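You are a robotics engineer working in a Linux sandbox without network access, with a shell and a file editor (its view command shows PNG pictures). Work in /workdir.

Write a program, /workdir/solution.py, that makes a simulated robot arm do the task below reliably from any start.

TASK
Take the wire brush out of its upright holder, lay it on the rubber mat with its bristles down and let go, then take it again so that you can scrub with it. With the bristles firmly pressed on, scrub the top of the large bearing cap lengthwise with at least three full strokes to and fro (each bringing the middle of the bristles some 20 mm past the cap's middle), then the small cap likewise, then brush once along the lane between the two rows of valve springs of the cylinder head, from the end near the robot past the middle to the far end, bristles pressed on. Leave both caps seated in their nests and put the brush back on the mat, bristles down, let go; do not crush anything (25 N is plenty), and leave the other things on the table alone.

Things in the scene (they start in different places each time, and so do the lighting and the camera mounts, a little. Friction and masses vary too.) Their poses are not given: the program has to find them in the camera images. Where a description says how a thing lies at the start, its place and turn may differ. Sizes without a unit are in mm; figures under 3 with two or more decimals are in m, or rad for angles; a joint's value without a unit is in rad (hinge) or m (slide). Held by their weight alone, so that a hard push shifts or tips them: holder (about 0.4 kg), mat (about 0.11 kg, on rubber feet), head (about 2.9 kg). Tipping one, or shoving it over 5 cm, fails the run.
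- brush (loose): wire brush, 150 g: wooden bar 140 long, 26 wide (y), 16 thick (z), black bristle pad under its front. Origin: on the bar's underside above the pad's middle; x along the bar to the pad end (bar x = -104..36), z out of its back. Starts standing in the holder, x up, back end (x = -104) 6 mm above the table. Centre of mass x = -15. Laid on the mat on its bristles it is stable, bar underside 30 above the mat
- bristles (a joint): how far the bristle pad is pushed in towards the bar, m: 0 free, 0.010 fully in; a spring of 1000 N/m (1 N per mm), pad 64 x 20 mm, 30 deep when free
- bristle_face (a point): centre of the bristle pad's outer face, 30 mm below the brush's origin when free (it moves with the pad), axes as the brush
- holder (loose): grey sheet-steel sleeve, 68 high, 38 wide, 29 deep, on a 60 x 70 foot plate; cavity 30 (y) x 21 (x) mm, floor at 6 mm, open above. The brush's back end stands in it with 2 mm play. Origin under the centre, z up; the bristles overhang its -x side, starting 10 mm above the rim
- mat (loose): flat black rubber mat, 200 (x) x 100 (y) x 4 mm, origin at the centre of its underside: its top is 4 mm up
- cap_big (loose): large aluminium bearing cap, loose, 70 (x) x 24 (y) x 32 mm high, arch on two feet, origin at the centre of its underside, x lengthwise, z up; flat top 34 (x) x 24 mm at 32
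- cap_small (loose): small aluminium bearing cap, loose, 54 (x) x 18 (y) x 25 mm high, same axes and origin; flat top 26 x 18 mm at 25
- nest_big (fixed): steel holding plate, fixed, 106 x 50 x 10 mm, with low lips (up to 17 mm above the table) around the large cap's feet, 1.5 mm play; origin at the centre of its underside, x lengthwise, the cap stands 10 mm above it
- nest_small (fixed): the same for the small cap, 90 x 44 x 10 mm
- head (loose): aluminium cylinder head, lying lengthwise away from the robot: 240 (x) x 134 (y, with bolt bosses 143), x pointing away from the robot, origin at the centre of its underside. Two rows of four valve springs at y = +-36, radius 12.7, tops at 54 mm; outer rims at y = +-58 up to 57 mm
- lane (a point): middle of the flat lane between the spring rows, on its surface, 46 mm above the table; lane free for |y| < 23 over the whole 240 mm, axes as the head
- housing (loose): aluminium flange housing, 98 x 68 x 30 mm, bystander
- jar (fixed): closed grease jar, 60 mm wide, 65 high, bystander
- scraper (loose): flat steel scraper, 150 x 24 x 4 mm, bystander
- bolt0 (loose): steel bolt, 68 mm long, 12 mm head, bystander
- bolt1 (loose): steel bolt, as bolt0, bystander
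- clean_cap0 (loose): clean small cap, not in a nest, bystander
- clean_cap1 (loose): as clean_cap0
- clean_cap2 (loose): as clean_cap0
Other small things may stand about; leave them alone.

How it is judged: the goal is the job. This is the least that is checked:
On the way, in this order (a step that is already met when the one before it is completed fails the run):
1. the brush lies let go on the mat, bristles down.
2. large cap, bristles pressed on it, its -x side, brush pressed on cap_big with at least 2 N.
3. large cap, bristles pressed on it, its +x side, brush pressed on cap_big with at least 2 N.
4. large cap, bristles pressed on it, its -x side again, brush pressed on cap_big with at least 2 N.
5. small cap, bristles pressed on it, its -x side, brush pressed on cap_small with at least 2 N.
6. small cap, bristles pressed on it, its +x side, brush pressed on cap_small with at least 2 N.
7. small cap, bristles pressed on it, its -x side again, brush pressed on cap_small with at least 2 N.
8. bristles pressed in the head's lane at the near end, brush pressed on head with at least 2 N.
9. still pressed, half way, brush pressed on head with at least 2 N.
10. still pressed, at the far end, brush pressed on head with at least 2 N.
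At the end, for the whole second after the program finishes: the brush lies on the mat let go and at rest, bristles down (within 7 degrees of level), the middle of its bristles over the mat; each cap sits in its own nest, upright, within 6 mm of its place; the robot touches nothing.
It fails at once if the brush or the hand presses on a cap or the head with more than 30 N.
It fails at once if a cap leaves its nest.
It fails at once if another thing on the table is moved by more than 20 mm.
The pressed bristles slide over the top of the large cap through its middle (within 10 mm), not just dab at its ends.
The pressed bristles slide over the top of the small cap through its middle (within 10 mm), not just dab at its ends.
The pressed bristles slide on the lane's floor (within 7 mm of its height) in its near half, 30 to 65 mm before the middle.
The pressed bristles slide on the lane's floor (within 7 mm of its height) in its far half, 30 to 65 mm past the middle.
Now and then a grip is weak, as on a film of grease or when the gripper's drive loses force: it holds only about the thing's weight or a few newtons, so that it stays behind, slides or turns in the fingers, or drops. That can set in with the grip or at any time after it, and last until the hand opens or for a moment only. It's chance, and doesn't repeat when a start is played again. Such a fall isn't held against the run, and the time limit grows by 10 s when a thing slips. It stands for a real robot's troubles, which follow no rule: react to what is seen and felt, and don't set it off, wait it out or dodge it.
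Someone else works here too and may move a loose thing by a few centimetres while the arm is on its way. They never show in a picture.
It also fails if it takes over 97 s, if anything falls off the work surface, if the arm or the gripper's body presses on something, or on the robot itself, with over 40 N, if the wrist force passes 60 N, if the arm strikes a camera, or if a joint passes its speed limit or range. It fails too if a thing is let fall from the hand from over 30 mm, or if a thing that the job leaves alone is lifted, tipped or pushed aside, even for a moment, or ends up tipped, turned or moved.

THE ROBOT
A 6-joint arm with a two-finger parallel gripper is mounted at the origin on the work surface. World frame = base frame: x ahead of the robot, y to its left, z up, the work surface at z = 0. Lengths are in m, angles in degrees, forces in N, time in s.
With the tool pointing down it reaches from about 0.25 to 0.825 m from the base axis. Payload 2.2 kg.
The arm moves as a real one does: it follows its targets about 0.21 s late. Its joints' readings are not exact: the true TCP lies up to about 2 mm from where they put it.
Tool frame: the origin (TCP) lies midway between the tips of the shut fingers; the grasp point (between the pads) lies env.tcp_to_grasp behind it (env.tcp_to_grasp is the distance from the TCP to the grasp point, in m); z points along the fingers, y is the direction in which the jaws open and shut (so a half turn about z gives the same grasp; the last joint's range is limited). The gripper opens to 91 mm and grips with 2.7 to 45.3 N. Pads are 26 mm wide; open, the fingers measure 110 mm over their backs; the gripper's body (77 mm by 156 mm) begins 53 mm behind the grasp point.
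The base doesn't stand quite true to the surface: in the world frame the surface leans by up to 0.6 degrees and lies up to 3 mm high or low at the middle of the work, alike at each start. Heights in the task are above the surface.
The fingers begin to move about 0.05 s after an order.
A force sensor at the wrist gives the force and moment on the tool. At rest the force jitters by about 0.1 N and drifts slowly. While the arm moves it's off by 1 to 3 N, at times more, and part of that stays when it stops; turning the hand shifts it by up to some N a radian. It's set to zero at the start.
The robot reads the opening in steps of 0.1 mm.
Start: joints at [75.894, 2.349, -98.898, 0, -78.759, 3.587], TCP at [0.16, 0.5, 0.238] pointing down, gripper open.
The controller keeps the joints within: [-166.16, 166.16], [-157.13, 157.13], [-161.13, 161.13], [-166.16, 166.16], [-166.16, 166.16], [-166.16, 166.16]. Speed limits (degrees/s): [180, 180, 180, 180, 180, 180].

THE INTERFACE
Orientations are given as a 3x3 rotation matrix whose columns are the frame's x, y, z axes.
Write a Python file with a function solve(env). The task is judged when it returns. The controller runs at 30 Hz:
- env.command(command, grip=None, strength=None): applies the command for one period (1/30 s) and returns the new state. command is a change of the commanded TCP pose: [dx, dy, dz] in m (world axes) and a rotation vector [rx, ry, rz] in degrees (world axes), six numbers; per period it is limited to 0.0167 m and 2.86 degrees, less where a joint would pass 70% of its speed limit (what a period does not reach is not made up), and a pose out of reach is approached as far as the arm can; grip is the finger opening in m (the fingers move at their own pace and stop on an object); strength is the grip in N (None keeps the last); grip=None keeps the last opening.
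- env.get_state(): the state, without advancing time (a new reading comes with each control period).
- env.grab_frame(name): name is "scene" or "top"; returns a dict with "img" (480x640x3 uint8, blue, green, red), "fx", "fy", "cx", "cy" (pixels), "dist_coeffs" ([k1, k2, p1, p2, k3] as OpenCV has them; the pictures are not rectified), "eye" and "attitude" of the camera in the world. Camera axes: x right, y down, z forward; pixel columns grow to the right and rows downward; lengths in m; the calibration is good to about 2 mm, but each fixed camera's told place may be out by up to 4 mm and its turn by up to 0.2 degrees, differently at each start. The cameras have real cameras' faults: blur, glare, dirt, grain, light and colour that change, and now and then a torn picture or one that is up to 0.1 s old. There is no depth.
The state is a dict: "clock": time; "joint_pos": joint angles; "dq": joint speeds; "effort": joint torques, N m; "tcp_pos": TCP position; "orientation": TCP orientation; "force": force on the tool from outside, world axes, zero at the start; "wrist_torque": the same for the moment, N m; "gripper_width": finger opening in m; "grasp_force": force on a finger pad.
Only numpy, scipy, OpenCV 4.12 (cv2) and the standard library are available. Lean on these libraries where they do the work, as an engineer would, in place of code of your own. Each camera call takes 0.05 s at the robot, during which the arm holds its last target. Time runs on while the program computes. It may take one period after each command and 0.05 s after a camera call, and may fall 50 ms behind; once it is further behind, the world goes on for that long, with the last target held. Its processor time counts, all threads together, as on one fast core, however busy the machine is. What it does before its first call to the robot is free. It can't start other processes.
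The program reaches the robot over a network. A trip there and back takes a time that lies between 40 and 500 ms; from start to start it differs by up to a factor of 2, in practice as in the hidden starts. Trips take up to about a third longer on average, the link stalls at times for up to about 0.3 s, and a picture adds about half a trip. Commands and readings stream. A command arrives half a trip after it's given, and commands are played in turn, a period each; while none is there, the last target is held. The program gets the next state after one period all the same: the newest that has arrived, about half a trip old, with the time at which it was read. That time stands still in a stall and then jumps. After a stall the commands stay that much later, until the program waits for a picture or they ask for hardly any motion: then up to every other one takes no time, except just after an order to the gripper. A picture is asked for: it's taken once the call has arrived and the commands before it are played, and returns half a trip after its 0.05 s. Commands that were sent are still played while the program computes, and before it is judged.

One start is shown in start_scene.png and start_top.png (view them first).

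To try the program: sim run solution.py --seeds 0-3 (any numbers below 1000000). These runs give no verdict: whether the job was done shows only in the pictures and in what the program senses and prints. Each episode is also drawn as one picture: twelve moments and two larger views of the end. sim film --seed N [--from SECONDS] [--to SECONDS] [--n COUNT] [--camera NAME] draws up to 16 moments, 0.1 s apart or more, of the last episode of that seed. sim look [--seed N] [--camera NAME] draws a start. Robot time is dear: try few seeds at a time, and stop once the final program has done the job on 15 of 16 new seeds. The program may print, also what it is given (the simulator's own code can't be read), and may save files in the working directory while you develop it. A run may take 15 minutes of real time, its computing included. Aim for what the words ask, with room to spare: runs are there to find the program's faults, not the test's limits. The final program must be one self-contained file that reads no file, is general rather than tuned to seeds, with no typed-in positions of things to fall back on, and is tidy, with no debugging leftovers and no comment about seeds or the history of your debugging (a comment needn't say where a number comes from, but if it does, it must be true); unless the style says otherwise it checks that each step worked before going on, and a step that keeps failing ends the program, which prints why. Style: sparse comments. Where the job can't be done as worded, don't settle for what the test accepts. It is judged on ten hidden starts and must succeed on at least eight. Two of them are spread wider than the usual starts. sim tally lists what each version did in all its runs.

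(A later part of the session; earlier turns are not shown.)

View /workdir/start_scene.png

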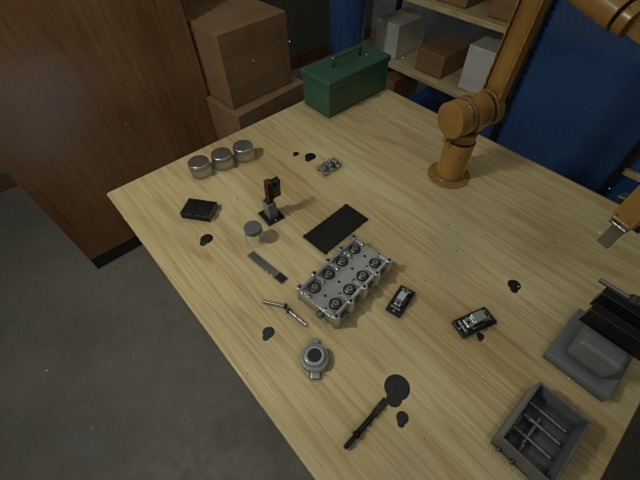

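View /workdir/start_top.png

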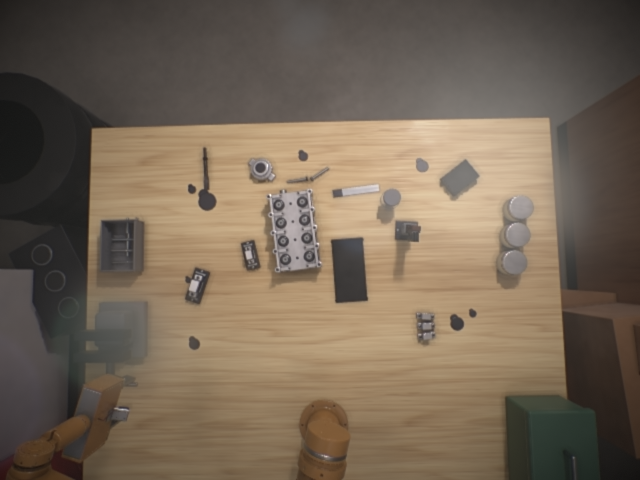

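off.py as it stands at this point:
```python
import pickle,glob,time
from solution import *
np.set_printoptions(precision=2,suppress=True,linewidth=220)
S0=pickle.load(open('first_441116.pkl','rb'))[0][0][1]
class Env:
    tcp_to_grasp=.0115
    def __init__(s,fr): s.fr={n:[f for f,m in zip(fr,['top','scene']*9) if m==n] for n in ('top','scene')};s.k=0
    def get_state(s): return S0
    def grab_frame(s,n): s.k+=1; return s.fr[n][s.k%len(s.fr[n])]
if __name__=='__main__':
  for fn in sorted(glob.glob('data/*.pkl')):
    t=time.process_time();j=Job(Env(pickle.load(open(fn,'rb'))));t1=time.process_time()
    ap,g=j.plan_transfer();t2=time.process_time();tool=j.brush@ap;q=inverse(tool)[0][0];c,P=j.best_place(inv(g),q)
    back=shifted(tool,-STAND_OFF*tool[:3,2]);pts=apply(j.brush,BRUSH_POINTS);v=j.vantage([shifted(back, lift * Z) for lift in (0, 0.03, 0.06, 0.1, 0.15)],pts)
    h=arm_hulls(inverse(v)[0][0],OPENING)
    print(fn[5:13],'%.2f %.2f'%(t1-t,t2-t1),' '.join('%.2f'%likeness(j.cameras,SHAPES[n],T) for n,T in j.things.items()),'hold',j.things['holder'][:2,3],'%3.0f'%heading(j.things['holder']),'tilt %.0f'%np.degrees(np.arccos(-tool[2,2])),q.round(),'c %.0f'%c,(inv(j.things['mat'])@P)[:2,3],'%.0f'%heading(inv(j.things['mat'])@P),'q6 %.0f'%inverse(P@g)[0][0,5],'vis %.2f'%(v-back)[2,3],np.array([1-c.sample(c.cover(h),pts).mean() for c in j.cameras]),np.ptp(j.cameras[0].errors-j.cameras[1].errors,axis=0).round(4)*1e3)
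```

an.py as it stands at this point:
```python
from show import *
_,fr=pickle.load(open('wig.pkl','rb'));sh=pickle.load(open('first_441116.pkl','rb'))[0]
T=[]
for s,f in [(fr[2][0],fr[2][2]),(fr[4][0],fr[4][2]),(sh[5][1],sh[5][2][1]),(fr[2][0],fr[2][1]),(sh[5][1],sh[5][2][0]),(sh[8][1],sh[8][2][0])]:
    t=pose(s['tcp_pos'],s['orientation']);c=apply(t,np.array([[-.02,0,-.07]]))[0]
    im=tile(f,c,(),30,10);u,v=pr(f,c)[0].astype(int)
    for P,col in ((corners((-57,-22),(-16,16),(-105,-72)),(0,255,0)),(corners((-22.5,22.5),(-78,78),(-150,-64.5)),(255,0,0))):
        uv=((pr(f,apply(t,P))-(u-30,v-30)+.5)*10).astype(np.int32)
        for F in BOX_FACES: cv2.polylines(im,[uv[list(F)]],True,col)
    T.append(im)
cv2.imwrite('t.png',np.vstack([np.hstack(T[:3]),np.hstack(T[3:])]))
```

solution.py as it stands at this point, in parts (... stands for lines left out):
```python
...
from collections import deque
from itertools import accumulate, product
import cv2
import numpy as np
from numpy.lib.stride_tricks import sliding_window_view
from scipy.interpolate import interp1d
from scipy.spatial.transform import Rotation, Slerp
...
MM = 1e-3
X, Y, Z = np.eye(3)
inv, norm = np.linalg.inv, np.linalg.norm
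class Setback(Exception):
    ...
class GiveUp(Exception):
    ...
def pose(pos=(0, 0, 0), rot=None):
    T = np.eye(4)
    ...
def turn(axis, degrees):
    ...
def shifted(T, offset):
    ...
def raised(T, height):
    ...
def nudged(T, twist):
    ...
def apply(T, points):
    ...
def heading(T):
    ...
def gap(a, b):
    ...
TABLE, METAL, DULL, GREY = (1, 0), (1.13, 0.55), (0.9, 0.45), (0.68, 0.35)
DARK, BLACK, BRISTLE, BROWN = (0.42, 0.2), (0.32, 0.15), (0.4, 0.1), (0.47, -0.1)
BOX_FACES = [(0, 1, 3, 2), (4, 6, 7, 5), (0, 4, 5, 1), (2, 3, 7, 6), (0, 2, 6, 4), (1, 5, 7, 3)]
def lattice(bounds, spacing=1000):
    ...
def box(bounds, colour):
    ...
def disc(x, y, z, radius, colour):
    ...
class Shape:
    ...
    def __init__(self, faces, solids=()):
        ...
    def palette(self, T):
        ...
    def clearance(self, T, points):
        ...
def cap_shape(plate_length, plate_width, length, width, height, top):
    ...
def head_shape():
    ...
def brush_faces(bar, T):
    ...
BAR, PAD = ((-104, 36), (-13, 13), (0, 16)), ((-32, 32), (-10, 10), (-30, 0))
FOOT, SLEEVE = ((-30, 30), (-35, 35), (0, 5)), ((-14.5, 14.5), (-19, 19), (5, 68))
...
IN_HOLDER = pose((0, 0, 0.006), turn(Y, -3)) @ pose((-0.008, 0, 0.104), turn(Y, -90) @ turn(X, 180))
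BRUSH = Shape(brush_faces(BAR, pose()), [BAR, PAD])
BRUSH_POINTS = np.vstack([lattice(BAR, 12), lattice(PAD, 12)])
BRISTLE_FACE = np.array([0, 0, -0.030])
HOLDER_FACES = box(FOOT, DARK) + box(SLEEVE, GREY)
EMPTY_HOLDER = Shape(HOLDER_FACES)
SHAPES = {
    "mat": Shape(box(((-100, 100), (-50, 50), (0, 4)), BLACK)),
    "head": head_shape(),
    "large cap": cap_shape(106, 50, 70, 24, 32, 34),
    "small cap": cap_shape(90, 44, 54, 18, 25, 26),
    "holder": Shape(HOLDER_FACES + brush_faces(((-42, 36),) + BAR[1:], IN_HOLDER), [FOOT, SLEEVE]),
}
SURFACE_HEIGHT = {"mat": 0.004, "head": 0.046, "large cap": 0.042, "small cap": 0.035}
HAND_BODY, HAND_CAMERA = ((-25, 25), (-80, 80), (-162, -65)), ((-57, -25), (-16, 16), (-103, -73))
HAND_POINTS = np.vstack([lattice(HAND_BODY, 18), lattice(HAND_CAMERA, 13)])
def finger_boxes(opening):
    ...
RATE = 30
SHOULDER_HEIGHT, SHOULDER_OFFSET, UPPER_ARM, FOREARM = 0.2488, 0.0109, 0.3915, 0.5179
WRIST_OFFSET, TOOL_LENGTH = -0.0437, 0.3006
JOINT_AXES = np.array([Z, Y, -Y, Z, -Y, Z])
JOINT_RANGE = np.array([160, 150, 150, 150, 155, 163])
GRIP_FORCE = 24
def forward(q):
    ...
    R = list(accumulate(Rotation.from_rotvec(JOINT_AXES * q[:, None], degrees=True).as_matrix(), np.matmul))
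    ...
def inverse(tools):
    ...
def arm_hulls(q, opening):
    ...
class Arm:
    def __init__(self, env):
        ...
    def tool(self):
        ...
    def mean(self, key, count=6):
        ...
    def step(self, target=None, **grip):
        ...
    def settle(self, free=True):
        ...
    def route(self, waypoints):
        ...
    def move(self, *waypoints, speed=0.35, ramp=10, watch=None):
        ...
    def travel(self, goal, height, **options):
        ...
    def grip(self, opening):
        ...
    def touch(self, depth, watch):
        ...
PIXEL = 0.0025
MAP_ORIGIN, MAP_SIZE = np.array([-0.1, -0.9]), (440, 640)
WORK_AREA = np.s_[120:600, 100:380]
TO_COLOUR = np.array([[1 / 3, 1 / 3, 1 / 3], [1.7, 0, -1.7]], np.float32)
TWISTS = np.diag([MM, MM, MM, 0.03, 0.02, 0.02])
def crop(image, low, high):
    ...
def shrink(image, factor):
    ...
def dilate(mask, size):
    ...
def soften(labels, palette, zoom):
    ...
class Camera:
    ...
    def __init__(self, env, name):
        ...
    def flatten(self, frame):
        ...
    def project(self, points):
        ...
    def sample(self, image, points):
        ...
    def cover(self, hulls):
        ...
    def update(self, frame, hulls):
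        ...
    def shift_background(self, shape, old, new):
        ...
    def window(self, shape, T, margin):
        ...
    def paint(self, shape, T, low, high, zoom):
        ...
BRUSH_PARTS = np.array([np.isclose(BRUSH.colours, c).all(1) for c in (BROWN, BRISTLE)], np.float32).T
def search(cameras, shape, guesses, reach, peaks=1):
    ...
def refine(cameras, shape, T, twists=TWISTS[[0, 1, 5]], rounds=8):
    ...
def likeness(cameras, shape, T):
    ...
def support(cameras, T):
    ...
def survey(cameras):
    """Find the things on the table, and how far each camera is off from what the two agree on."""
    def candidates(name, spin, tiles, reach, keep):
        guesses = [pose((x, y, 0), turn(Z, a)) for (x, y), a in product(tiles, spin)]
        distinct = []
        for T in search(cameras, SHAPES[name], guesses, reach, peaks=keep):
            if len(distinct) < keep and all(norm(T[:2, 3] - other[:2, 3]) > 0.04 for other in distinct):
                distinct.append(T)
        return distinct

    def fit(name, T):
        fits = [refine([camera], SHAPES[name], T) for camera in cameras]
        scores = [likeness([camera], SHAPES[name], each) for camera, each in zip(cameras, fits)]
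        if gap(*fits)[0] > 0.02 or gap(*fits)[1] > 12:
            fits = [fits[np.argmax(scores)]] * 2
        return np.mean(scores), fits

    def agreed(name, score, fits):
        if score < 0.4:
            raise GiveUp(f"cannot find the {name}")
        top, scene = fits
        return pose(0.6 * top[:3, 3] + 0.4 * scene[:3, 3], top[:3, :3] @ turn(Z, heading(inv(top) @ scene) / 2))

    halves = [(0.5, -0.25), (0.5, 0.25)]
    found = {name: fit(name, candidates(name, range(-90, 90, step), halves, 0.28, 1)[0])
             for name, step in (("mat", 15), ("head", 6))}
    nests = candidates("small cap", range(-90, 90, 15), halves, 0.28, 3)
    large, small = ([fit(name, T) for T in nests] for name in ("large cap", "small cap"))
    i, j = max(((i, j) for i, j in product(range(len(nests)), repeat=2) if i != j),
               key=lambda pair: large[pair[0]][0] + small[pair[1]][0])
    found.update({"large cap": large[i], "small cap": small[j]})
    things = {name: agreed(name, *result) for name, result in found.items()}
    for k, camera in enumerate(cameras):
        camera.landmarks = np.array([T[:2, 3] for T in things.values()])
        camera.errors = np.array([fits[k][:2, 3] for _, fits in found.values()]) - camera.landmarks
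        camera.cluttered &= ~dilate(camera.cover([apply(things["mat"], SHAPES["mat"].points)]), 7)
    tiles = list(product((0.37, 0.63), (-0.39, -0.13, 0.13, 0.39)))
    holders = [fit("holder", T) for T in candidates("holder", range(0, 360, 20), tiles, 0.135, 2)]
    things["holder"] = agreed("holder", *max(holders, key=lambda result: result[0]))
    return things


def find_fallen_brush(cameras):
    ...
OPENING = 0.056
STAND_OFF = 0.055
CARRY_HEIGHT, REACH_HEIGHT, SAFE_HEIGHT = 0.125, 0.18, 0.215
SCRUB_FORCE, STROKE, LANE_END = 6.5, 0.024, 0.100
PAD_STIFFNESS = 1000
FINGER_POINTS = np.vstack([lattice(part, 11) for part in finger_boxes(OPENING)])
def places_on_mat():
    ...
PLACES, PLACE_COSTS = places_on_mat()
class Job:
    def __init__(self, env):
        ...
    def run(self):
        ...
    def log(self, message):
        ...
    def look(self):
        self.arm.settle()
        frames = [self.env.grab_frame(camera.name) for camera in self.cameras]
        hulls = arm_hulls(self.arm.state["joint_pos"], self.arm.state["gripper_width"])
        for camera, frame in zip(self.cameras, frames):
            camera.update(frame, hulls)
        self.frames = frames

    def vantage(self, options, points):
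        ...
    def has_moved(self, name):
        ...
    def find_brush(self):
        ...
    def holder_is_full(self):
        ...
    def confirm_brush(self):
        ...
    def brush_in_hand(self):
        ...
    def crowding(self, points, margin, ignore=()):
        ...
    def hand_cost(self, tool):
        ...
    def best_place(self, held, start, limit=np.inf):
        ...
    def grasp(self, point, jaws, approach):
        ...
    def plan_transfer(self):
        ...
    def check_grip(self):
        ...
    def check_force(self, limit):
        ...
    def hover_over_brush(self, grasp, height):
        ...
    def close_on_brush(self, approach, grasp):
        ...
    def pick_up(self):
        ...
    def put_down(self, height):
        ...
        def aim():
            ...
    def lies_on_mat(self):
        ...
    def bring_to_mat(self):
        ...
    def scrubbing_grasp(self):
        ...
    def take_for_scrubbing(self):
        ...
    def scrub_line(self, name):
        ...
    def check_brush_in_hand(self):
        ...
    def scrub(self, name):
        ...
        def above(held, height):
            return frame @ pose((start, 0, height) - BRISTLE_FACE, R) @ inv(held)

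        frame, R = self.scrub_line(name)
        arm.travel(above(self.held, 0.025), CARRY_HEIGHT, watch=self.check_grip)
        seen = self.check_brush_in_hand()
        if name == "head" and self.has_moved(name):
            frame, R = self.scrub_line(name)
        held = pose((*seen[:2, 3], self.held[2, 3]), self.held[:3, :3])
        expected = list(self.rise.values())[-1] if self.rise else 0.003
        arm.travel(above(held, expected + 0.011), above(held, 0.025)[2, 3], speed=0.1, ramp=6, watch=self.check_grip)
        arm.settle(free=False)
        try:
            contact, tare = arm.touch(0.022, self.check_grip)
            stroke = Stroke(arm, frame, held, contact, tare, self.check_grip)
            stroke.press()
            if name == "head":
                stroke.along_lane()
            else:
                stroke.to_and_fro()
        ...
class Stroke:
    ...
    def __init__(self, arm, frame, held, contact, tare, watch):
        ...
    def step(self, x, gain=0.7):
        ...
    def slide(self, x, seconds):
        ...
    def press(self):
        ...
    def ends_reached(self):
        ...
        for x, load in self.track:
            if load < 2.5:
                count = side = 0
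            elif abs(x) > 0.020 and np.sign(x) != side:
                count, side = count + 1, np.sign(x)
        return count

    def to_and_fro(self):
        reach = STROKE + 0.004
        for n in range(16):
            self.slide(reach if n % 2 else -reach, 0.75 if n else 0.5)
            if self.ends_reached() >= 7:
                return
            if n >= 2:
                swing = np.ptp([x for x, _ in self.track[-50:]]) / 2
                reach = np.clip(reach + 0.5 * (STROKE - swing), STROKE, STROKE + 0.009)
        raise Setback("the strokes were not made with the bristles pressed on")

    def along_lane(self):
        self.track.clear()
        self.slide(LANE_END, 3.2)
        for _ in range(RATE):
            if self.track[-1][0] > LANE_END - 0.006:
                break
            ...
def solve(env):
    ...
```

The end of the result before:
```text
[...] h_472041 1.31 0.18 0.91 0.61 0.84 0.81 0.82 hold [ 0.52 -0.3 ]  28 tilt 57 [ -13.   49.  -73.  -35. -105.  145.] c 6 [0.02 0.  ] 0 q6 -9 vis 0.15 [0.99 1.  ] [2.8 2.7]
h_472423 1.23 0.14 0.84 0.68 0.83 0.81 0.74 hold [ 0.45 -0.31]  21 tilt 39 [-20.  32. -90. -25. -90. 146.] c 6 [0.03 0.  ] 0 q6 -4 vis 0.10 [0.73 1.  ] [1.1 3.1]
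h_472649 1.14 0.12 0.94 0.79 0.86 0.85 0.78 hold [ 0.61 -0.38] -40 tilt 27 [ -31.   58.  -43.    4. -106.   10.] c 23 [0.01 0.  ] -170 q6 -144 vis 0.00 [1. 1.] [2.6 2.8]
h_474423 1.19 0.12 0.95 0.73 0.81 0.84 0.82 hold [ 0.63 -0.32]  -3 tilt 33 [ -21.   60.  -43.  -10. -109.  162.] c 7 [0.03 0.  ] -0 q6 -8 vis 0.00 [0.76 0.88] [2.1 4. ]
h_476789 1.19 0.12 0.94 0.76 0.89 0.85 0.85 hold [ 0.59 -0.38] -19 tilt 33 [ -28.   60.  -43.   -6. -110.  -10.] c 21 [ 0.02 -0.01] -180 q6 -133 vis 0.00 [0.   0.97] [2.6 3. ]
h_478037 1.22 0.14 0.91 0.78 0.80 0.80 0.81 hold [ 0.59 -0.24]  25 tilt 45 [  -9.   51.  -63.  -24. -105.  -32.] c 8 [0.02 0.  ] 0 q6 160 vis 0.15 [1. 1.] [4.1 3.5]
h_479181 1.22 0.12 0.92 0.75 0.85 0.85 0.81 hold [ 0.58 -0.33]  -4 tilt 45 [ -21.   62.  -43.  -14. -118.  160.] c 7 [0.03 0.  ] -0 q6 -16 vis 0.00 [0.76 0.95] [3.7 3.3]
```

```bash
cd /workdir; cat > an.py <<'E'
from off import *
out=[]
for fn in glob.glob('data/h_460679*')+glob.glob('data/h_471505*'):
    j=Job(Env(pickle.load(open(fn,'rb'))));H=j.things['holder'];sh=SHAPES['holder'];r=[]
    for a in range(0,360,20):
        T=search(j.cameras,sh,[pose(H[:3,3],turn(Z,a))],.04)[0];l0=likeness(j.cameras,sh,T);T=refine(j.cameras,sh,T);r.append((likeness(j.cameras,sh,T),l0,a,heading(T),T))
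    r.sort(key=lambda x:-x[0]);print(np.array([x[:4] for x in r[:6]]))
    row=[]
    for c in j.cameras:
        lo,hi=c.window(sh,H,10);hi=lo+90
        for im in (crop(c.image,lo,hi),soften(c.paint(sh,r[0][4],lo,hi,2),sh.palette(H),2)):
            row.append(cv2.resize(np.dstack([im[...,0]+.3*im[...,1],im[...,0],im[...,0]-.3*im[...,1]])*180,None,fx=5,fy=5))
    out.append(np.hstack(row))
cv2.imwrite('t.png',np.vstack(out).clip(0,255).astype('B'))
E
python3 an.py
```

View /workdir/t.png

```text
[[  0.84   0.79   0.   -13.3 ]
 [  0.84   0.82 340.   -13.68]
 [  0.82   0.67 320.   -19.81]
 [  0.72   0.61 300.   -31.68]
 [  0.71   0.7   20.    12.97]
 [  0.67   0.55  40.    25.84]]
[[   0.8     0.77   40.     33.76]
 [   0.8     0.69   20.     32.43]
 [   0.76    0.52    0.     28.96]
 [   0.61    0.61   60.     59.51]
 [   0.53    0.5   220.   -148.37]
 [   0.52    0.52  240.   -119.89]]
```

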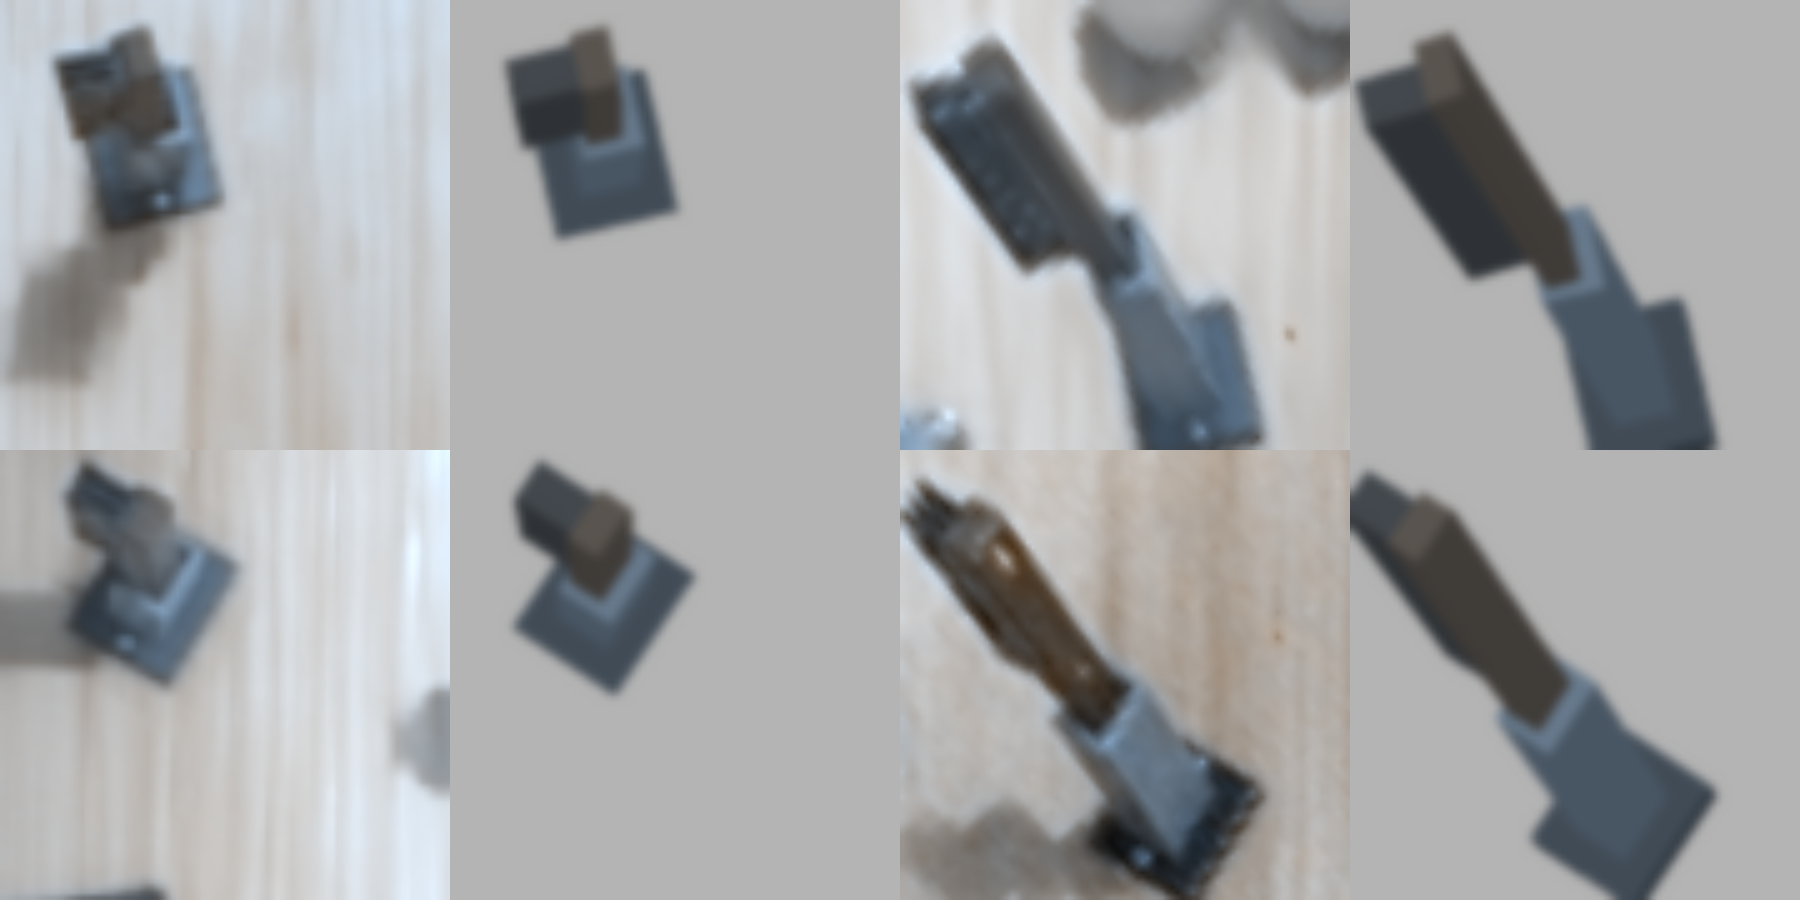

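```bash
cd /workdir; python3 - <<'E'
s=open('solution.py').read()
def rep(a,b,n=1):
    global s
    assert s.count(a)==n,(a,s.count(a)); s=s.replace(a,b)
rep('''    holders = [fit("holder", T) for T in candidates("holder", range(0, 360, 20), tiles, 0.135, 2)]
''','''    spots = [T[:2, 3] for T in candidates("holder", range(0, 360, 30), tiles, 0.135, 2)]
    holders = [fit("holder", candidates("holder", range(0, 360, 10), [spot], 0.05, 1)[0]) for spot in spots]
''')
rep("        self.frames = frames\n","")
open('solution.py','w').write(s)
E
cat > dev.py <<'E'

import pickle,traceback,copy
DROP=None
class Rec:
    def __init__(s,env): s.env=env; s.tcp_to_grasp=env.tcp_to_grasp; s.log=[]; s.frames=[]; s.job=None; s.hook=None
    def get_state(s): return s.env.get_state()
    def grab_frame(s,n):
        f=s.env.grab_frame(n); s.frames.append(f); return f
    def command(s,c,**k):
        if s.hook: k=s.hook(k)
        st=s.env.command(c,**k); s.log.append((s.job.arm.target[:3,3] if s.job else None,st)); return st
def V(a): return np.round(np.asarray(a)*1e3,1)
class Dev(Job):
    def __init__(s,env):
        s.looks=[];super().__init__(env); env.job=s
    def look(s):
        super().look(); s.looks.append(dict(tag=traceback.extract_stack()[-2].name,state=s.arm.state,frames=s.env.frames[-2:],held=s.held,brush=s.brush,things=dict(s.things),n=len(s.env.log),last=s.last_seen))
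    def brush_in_hand(s):
        r=super().brush_in_hand(); d=inv(s.held)@r; s.looks[-1]['seen']=s.arm.tool()@r
        s.log('   in hand %s %.0fdeg sup %.0f %.2f'%(V(d[:3,3]),gap(r,s.held)[1],*support(s.cameras,s.arm.tool()@r))); return r
    def confirm_brush(s):
        b=s.brush; super().confirm_brush(); s.looks[-1]['seen']=s.brush
        s.log('   confirm %s sup %.0f %.2f'%(V((inv(b)@s.brush)[:3,3]),*support(s.cameras,s.brush)))
    def find_brush(s):
        super().find_brush(); s.looks[-1]['seen']=s.brush
        s.log('   found %s up %s sup %.0f %.2f'%(V(s.brush[:3,3]),s.brush[2,:3].round(2),*support(s.cameras,s.brush)))
_touch=Arm.touch
def touch(s,*a):
    z=s.state['tcp_pos'][2];r=_touch(s,*a);print('%5.1f s     touch after %.1f mm tare %.1f'%(s.state['clock'],(z-r[0])*1e3,r[1]));return r
Arm.touch=touch
for nm in ('to_and_fro','along_lane'):
    def w(s,f=getattr(Stroke,nm)):
        n=len(s.arm.env.log);s.track.clear()
        try: f(s)
        finally:
            x,l=np.transpose(s.track);y=apply(inv(s.frame),np.array([a[1]['tcp_pos'] for a in s.arm.env.log[n:]])+s.face)[:,1]
            print('            x',V([x.min(),x.max()]),'y',V([y.min(),y.max()]),'load %.1f %.1f %.1f'%(l.min(),l.mean(),l.max()),'sink',V(np.mean(s.surface)-s.contact))
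    setattr(Stroke,nm,w)
def solve(env):
    r=Rec(env);j=None
    try:
        j=Dev(r)
        if DROP: DROP(r,j)
        j.run(); print('job done; rise',{k:V(v) for k,v in j.rise.items()})
    except GiveUp as e: print('stopped',e)
    except Exception: print(traceback.format_exc())
    name='/workdir/rec/%d.pkl'%(r.frames[0]['eye'][0]*1e6); print(name)
    pickle.dump(dict(first=r.frames[:4],looks=j.looks if j else [],log=r.log),open(name,'wb'))
E
mkdir -p rec; cat solution.py dev.py > t1.py; sim run t1.py --seeds 0-2
```

```text
seed 0: stopped at 117.01 s: out of time (117.01 s, 4.83 s of it while the program computed)
  peaks (forces smoothed over 0.04 s; joint_speed as a share of its limit): {'wrist_N': 14.63, 'joint_speed': 0.55}
  printed:
      5.5 s     confirm [ 0. -0.  0.] sup -840 -0.50
      9.0 s  the brush slipped out of the fingers
     11.0 s     found [ 525.6 -334.3  109.4] up [ 1.   -0.    0.05] sup -774 -0.44
     13.7 s     confirm [ 0. -0.  0.] sup -744 -0.44
     20.1 s     in hand [ 1.9 -2.6  0. ] 0deg sup 271 0.19
     23.7 s     touch after 12.6 mm tare -0.9
     27.3 s     confirm [ 1.2 -1.1  0. ] sup 516 0.38
     27.3 s  brush on the mat
     33.9 s     in hand [ 0.8 -0.7  0. ] 0deg sup 187 0.20
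     36.8 s     touch after 11.1 mm tare -1.3
                x [-26.6  27.3] y [-3.1  4. ] load 3.4 6.5 9.8 sink -0.2
     43.9 s     in hand [1.9 0.2 0. ] 0deg sup 255 0.27
     43.9 s  large cap done
     45.9 s     in hand [-34.2  -0.  -22.2] 110deg sup 15 0.02
     45.9 s  small cap: the brush has shifted in the fingers
     50.1 s     in hand [-68.   0. -41.] 110deg sup 185 0.55
     50.1 s  the brush has shifted in the fingers
     53.4 s     touch after -0.2 mm tare 9.5
     56.6 s     found [ 459.5 -219.3   32.1] up [-0.05 -0.01  1.  ] sup 837 0.42
     61.2 s     confirm [-0.8  0.1  0. ] sup 321 0.27
     61.2 s  brush on the mat
     67.0 s     in hand [-10.4   0.  -24.1] 100deg sup 114 0.34
     67.0 s  small cap: the brush has shifted in the fingers
     71.1 s     in hand [ -2.3  -0.  -61. ] 66deg sup 127 0.38
     71.1 s  the brush has shifted in the fingers
     74.4 s     touch after 15.6 mm tare -1.4
     77.8 s     found [ 524.9 -206.4   44. ] up [ 0.13 -0.1   0.99] sup 860 0.44
     82.6 s     confirm [0.5 0.7 0. ] sup 458 0.40
     87.6 s     in hand [ 2.4 -0.1  0. ] 0deg sup 98 0.14
     90.5 s     touch after 9.2 mm tare -1.3
     93.2 s     confirm [-5.5  0.6  0. ] sup 400 0.30
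     93.2 s  brush on the mat
     99.8 s     in hand [-14.3   0.   74.9] 109deg sup 116 0.47
     99.8 s  small cap: the brush has shifted in the fingers
    103.4 s     in hand [ 4.4 -7.9  0. ] 0deg sup 53 0.27
    106.5 s     touch after 13.8 mm tare -1.4
    109.9 s     found [ 519.2 -209.3   35.3] up [ 0.02 -0.07  1.  ] sup 915 0.46
    112.8 s     confirm [-0.7 -0.3  0. ] sup 275 0.22
    112.8 s  brush on the mat
seed 1: ran (49.14 s, 1.45 s of it while the program computed)
  peaks (forces smoothed over 0.04 s; joint_speed as a share of its limit): {'wrist_N': 49.63, 'joint_speed': 0.42}
  printed:
      5.4 s     confirm [0. 0. 0.] sup -1226 -0.60
     12.9 s     in hand [-0.  0.  0.] 0deg sup -188 -0.15
     15.7 s     touch after 9.6 mm tare -1.5
     18.7 s     confirm [1.2 2.1 0. ] sup 296 0.20
     18.7 s  brush on the mat
     25.4 s     in hand [-5.2  3.9  0. ] 0deg sup 80 0.13
     28.2 s     touch after 9.8 mm tare -1.5
                x [-26.1  26.7] y [-3.5  4.6] load 3.8 6.4 8.7 sink -0.5
     34.9 s     in hand [-1.9  2.   0. ] 0deg sup 97 0.16
     34.9 s  large cap done
     37.0 s     in hand [-11.3   0.   45.4] 95deg sup 2 0.02
     37.0 s  small cap: the brush has shifted in the fingers
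     40.9 s     in hand [ 0. -0. -0.] 0deg sup 0 0.00
     43.2 s  bumped into something
     43.3 s  bumped into something
     43.4 s  bumped into something
     45.3 s     in hand [ 0. -0. -0.] 0deg sup 0 0.00
     47.6 s  bumped into something
     47.7 s  bumped into something
    stopped laying the brush on the mat keeps failing: bumped into something
    /workdir/rec/441116.pkl
seed 2: ran (68.36 s, 1.72 s of it while the program computed)
  peaks (forces smoothed over 0.04 s; joint_speed as a share of its limit): {'wrist_N': 9.09, 'joint_speed': 0.43}; upsets: ['mat was moved 19 mm at 7.5 s']
  printed:
      6.2 s     confirm [ 0. -0. -0.] sup -770 -0.57
     13.2 s  the mat has moved by 20 mm
     13.2 s     in hand [ 6.4  5.8 -0. ] 0deg sup 428 0.45
     16.1 s     touch after 10.2 mm tare -1.6
     19.3 s     confirm [5.  1.8 0. ] sup 441 0.25
     19.3 s  brush on the mat
     25.7 s     in hand [-2.1  1.3  0. ] 0deg sup 200 0.36
     28.6 s     touch after 10.3 mm tare -1.7
                x [-26.2  26.4] y [-2.8  3.3] load 3.3 6.3 9.6 sink -0.4
     35.9 s     in hand [-1.3 -0.3 -0. ] 0deg sup 78 0.13
     35.9 s  large cap done
     37.9 s     in hand [-2.1 -0.2 -0. ] 0deg sup 250 0.38
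     40.5 s     touch after 11.1 mm tare -1.5
                x [-26.  27.] y [-3.   3.4] load 3.4 6.3 10.1 sink -0.6
     47.9 s     in hand [-1.3 -0.1  0. ] 0deg sup 239 0.37
     47.9 s  small cap done
     50.2 s     in hand [-1.8 -0.1  0. ] 0deg sup 248 0.45
     53.1 s     touch after 14.8 mm tare -1.8
                x [-100.3   94.4] y [-0.7  0.3] load 4.7 8.0 10.5 sink -0.7
     58.4 s     in hand [-1.   0.6 -0. ] 0deg sup 293 0.50
     58.4 s  head done
     60.7 s     in hand [1.9 2.2 0. ] 0deg sup 184 0.28
     64.0 s     touch after 14.0 mm tare -1.7
     66.6 s     confirm [-1.1  1.6  0. ] sup 388 0.22
     66.6 s  brush on the mat
    job done; rise {'large cap': np.float64(5.9), 'small cap': np.float64(7.2), 'head': np.float64(5.0)}
    /workdir/rec/450811.pkl
seed 0 drawn, picture: /workdir/pics/film_26_0.png
seed 1 drawn, picture: /workdir/pics/film_26_1.png
seed 2 drawn, picture: /workdir/pics/film_26_2.png
3 run
```

```bash
cd /workdir; cat > rv.py <<'E'
import sys
from off import *
def load(fn):
    d=pickle.load(open(fn,'rb'));e=Env(d['first']);j=Job(e);return d,j
def goto(j,L):
    for n in ('mat','head','holder'):
        if gap(j.things[n],L['things'][n])[0]>.005:
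            for c in j.cameras:c.shift_background(SHAPES[n],j.things[n],L['things'][n])
            j.things[n]=L['things'][n]
    j.arm.state=L['state'];h=arm_hulls(L['state']['joint_pos'],L['state']['gripper_width']);j.held=L['held'];j.brush=L['brush']
    for c,f in zip(j.cameras,L['frames']): c.update(f,h)
def pic(j,c,ctr,Ts,w=45,z=2.6):
    uv=c.project(ctr[None])[0].astype(int);lo=np.clip(uv-w,0,np.subtract(MAP_SIZE,2*w));hi=lo+2*w
    im=crop(c.image,lo,hi);a=(np.dstack([im[...,0]+.6*im[...,1],im[...,0],im[...,0]-.6*im[...,1]])*200*np.where(crop(c.clear,lo,hi),1,.55)[...,None])
    e=crop(c.evidence,lo,hi);b=128+127*np.dstack([e[...,1],e.min(2),e[...,0]])
    o=[]
    for k,m in enumerate((a,b)):
        m=cv2.resize(m.clip(0,255).astype('B'),None,fx=z,fy=z)
        for T,col in zip(Ts,((0,255,0),(0,255,255),(255,0,255))):
            if T is not None:
                for P in (BAR,PAD): cv2.polylines(m,[cv2.convexHull(((c.project(apply(T,lattice(P)))-lo+.5)*z).astype(np.int32))],True,col if k==0 else (0,90,0)) if (k==0 or T is Ts[0]) else 0
        o.append(m)
    return o
def sheet(items,out='t.png',per=8):
    while len(items)%per and len(items)>per: items.append(items[0]*0)
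    cv2.imwrite(out,np.vstack([np.hstack(items[i:i+per]) for i in range(0,len(items),per)]))
if __name__=='__main__':
    it=[]
    for arg in sys.argv[1:]:
        fn,_,ix=arg.partition(':');d,j=load('rec/%s.pkl'%fn)
        for i,L in enumerate(d['looks']):
            goto(j,L)
            if ix and str(i) not in ix.split(','): continue
            E=j.arm.tool()@j.held if j.held is not None else j.brush;S=L.get('seen')
            R=E if E is not None else S;ctr=apply(R,np.array([-.03,0,0])) if R is not None else L['last']
            t=np.vstack(sum([pic(j,c,ctr,[E,S]) for c in j.cameras],[]));cv2.putText(t,'%d %.1f %s'%(i,L['state']['clock'],L['tag'][:11]),(2,14),0,.5,(0,0,255),1);it.append(t)
    sheet(it)
E
export OMP_NUM_THREADS=1 OPENBLAS_NUM_THREADS=1; ls rec; python3 rv.py 441116 450811:1,2,3,4,5,6,7,9,10; sim tally
```

View /workdir/t.png

```bash
cd /workdir; sim film --seed 0 --from 5.5 --to 10 --n 12
```

```text
441116.pkl
450811.pkl
version 1, grab.py: 4 runs, on seeds 0-3; peak wrist force 0 N, highest fall 0 mm, largest shift of a thing to be left alone 0 mm
version 2, wig.py: 1 runs, on seeds 5; peak wrist force 1 N, highest fall 0 mm, largest shift of a thing to be left alone 0 mm
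version 3, grab.py: 16 runs, on seeds 6-21; peak wrist force 0 N, highest fall 0 mm, largest shift of a thing to be left alone 0 mm
version 4, t1.py: 2 runs, on seeds 0-1; peak wrist force 16 N, highest fall 57 mm, largest shift of a thing to be left alone 14 mm
version 5, t1.py: 3 runs, on seeds 0-2; peak wrist force 50 N, highest fall 1 mm, largest shift of a thing to be left alone 6 mm
The program as it stands hasn't run.
```

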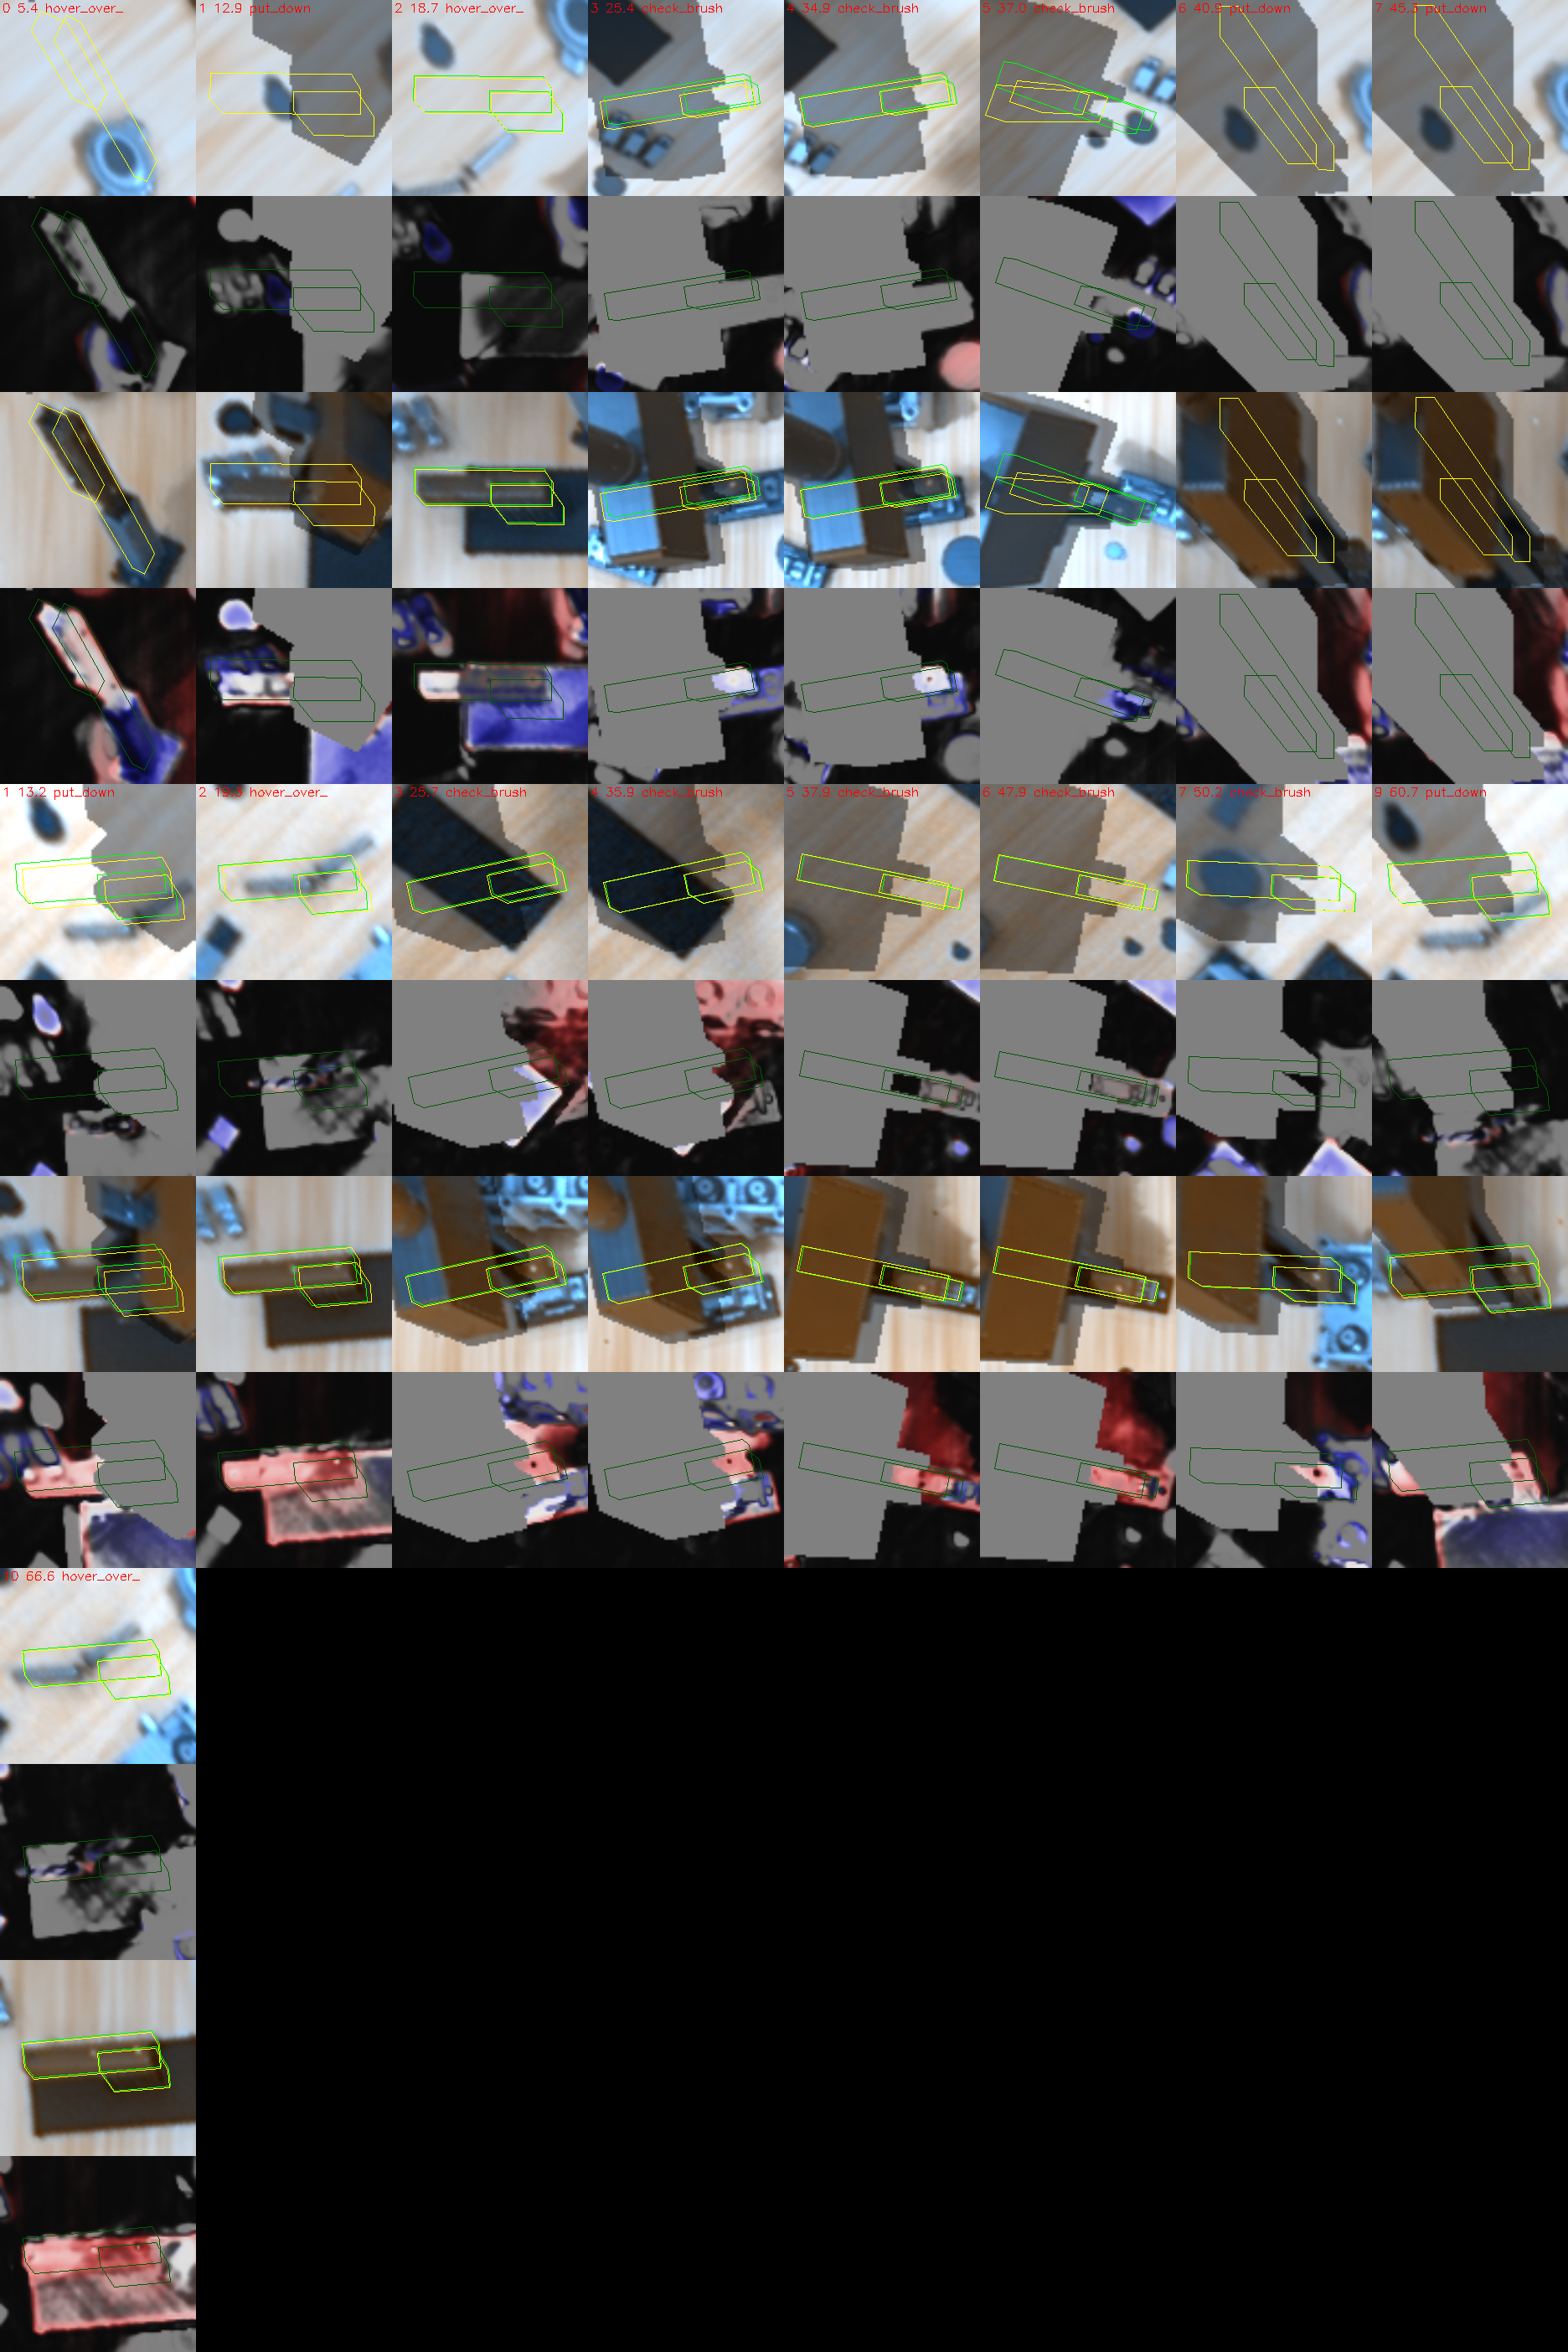

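```text
picture: /workdir/pics/part_0_0.png
```

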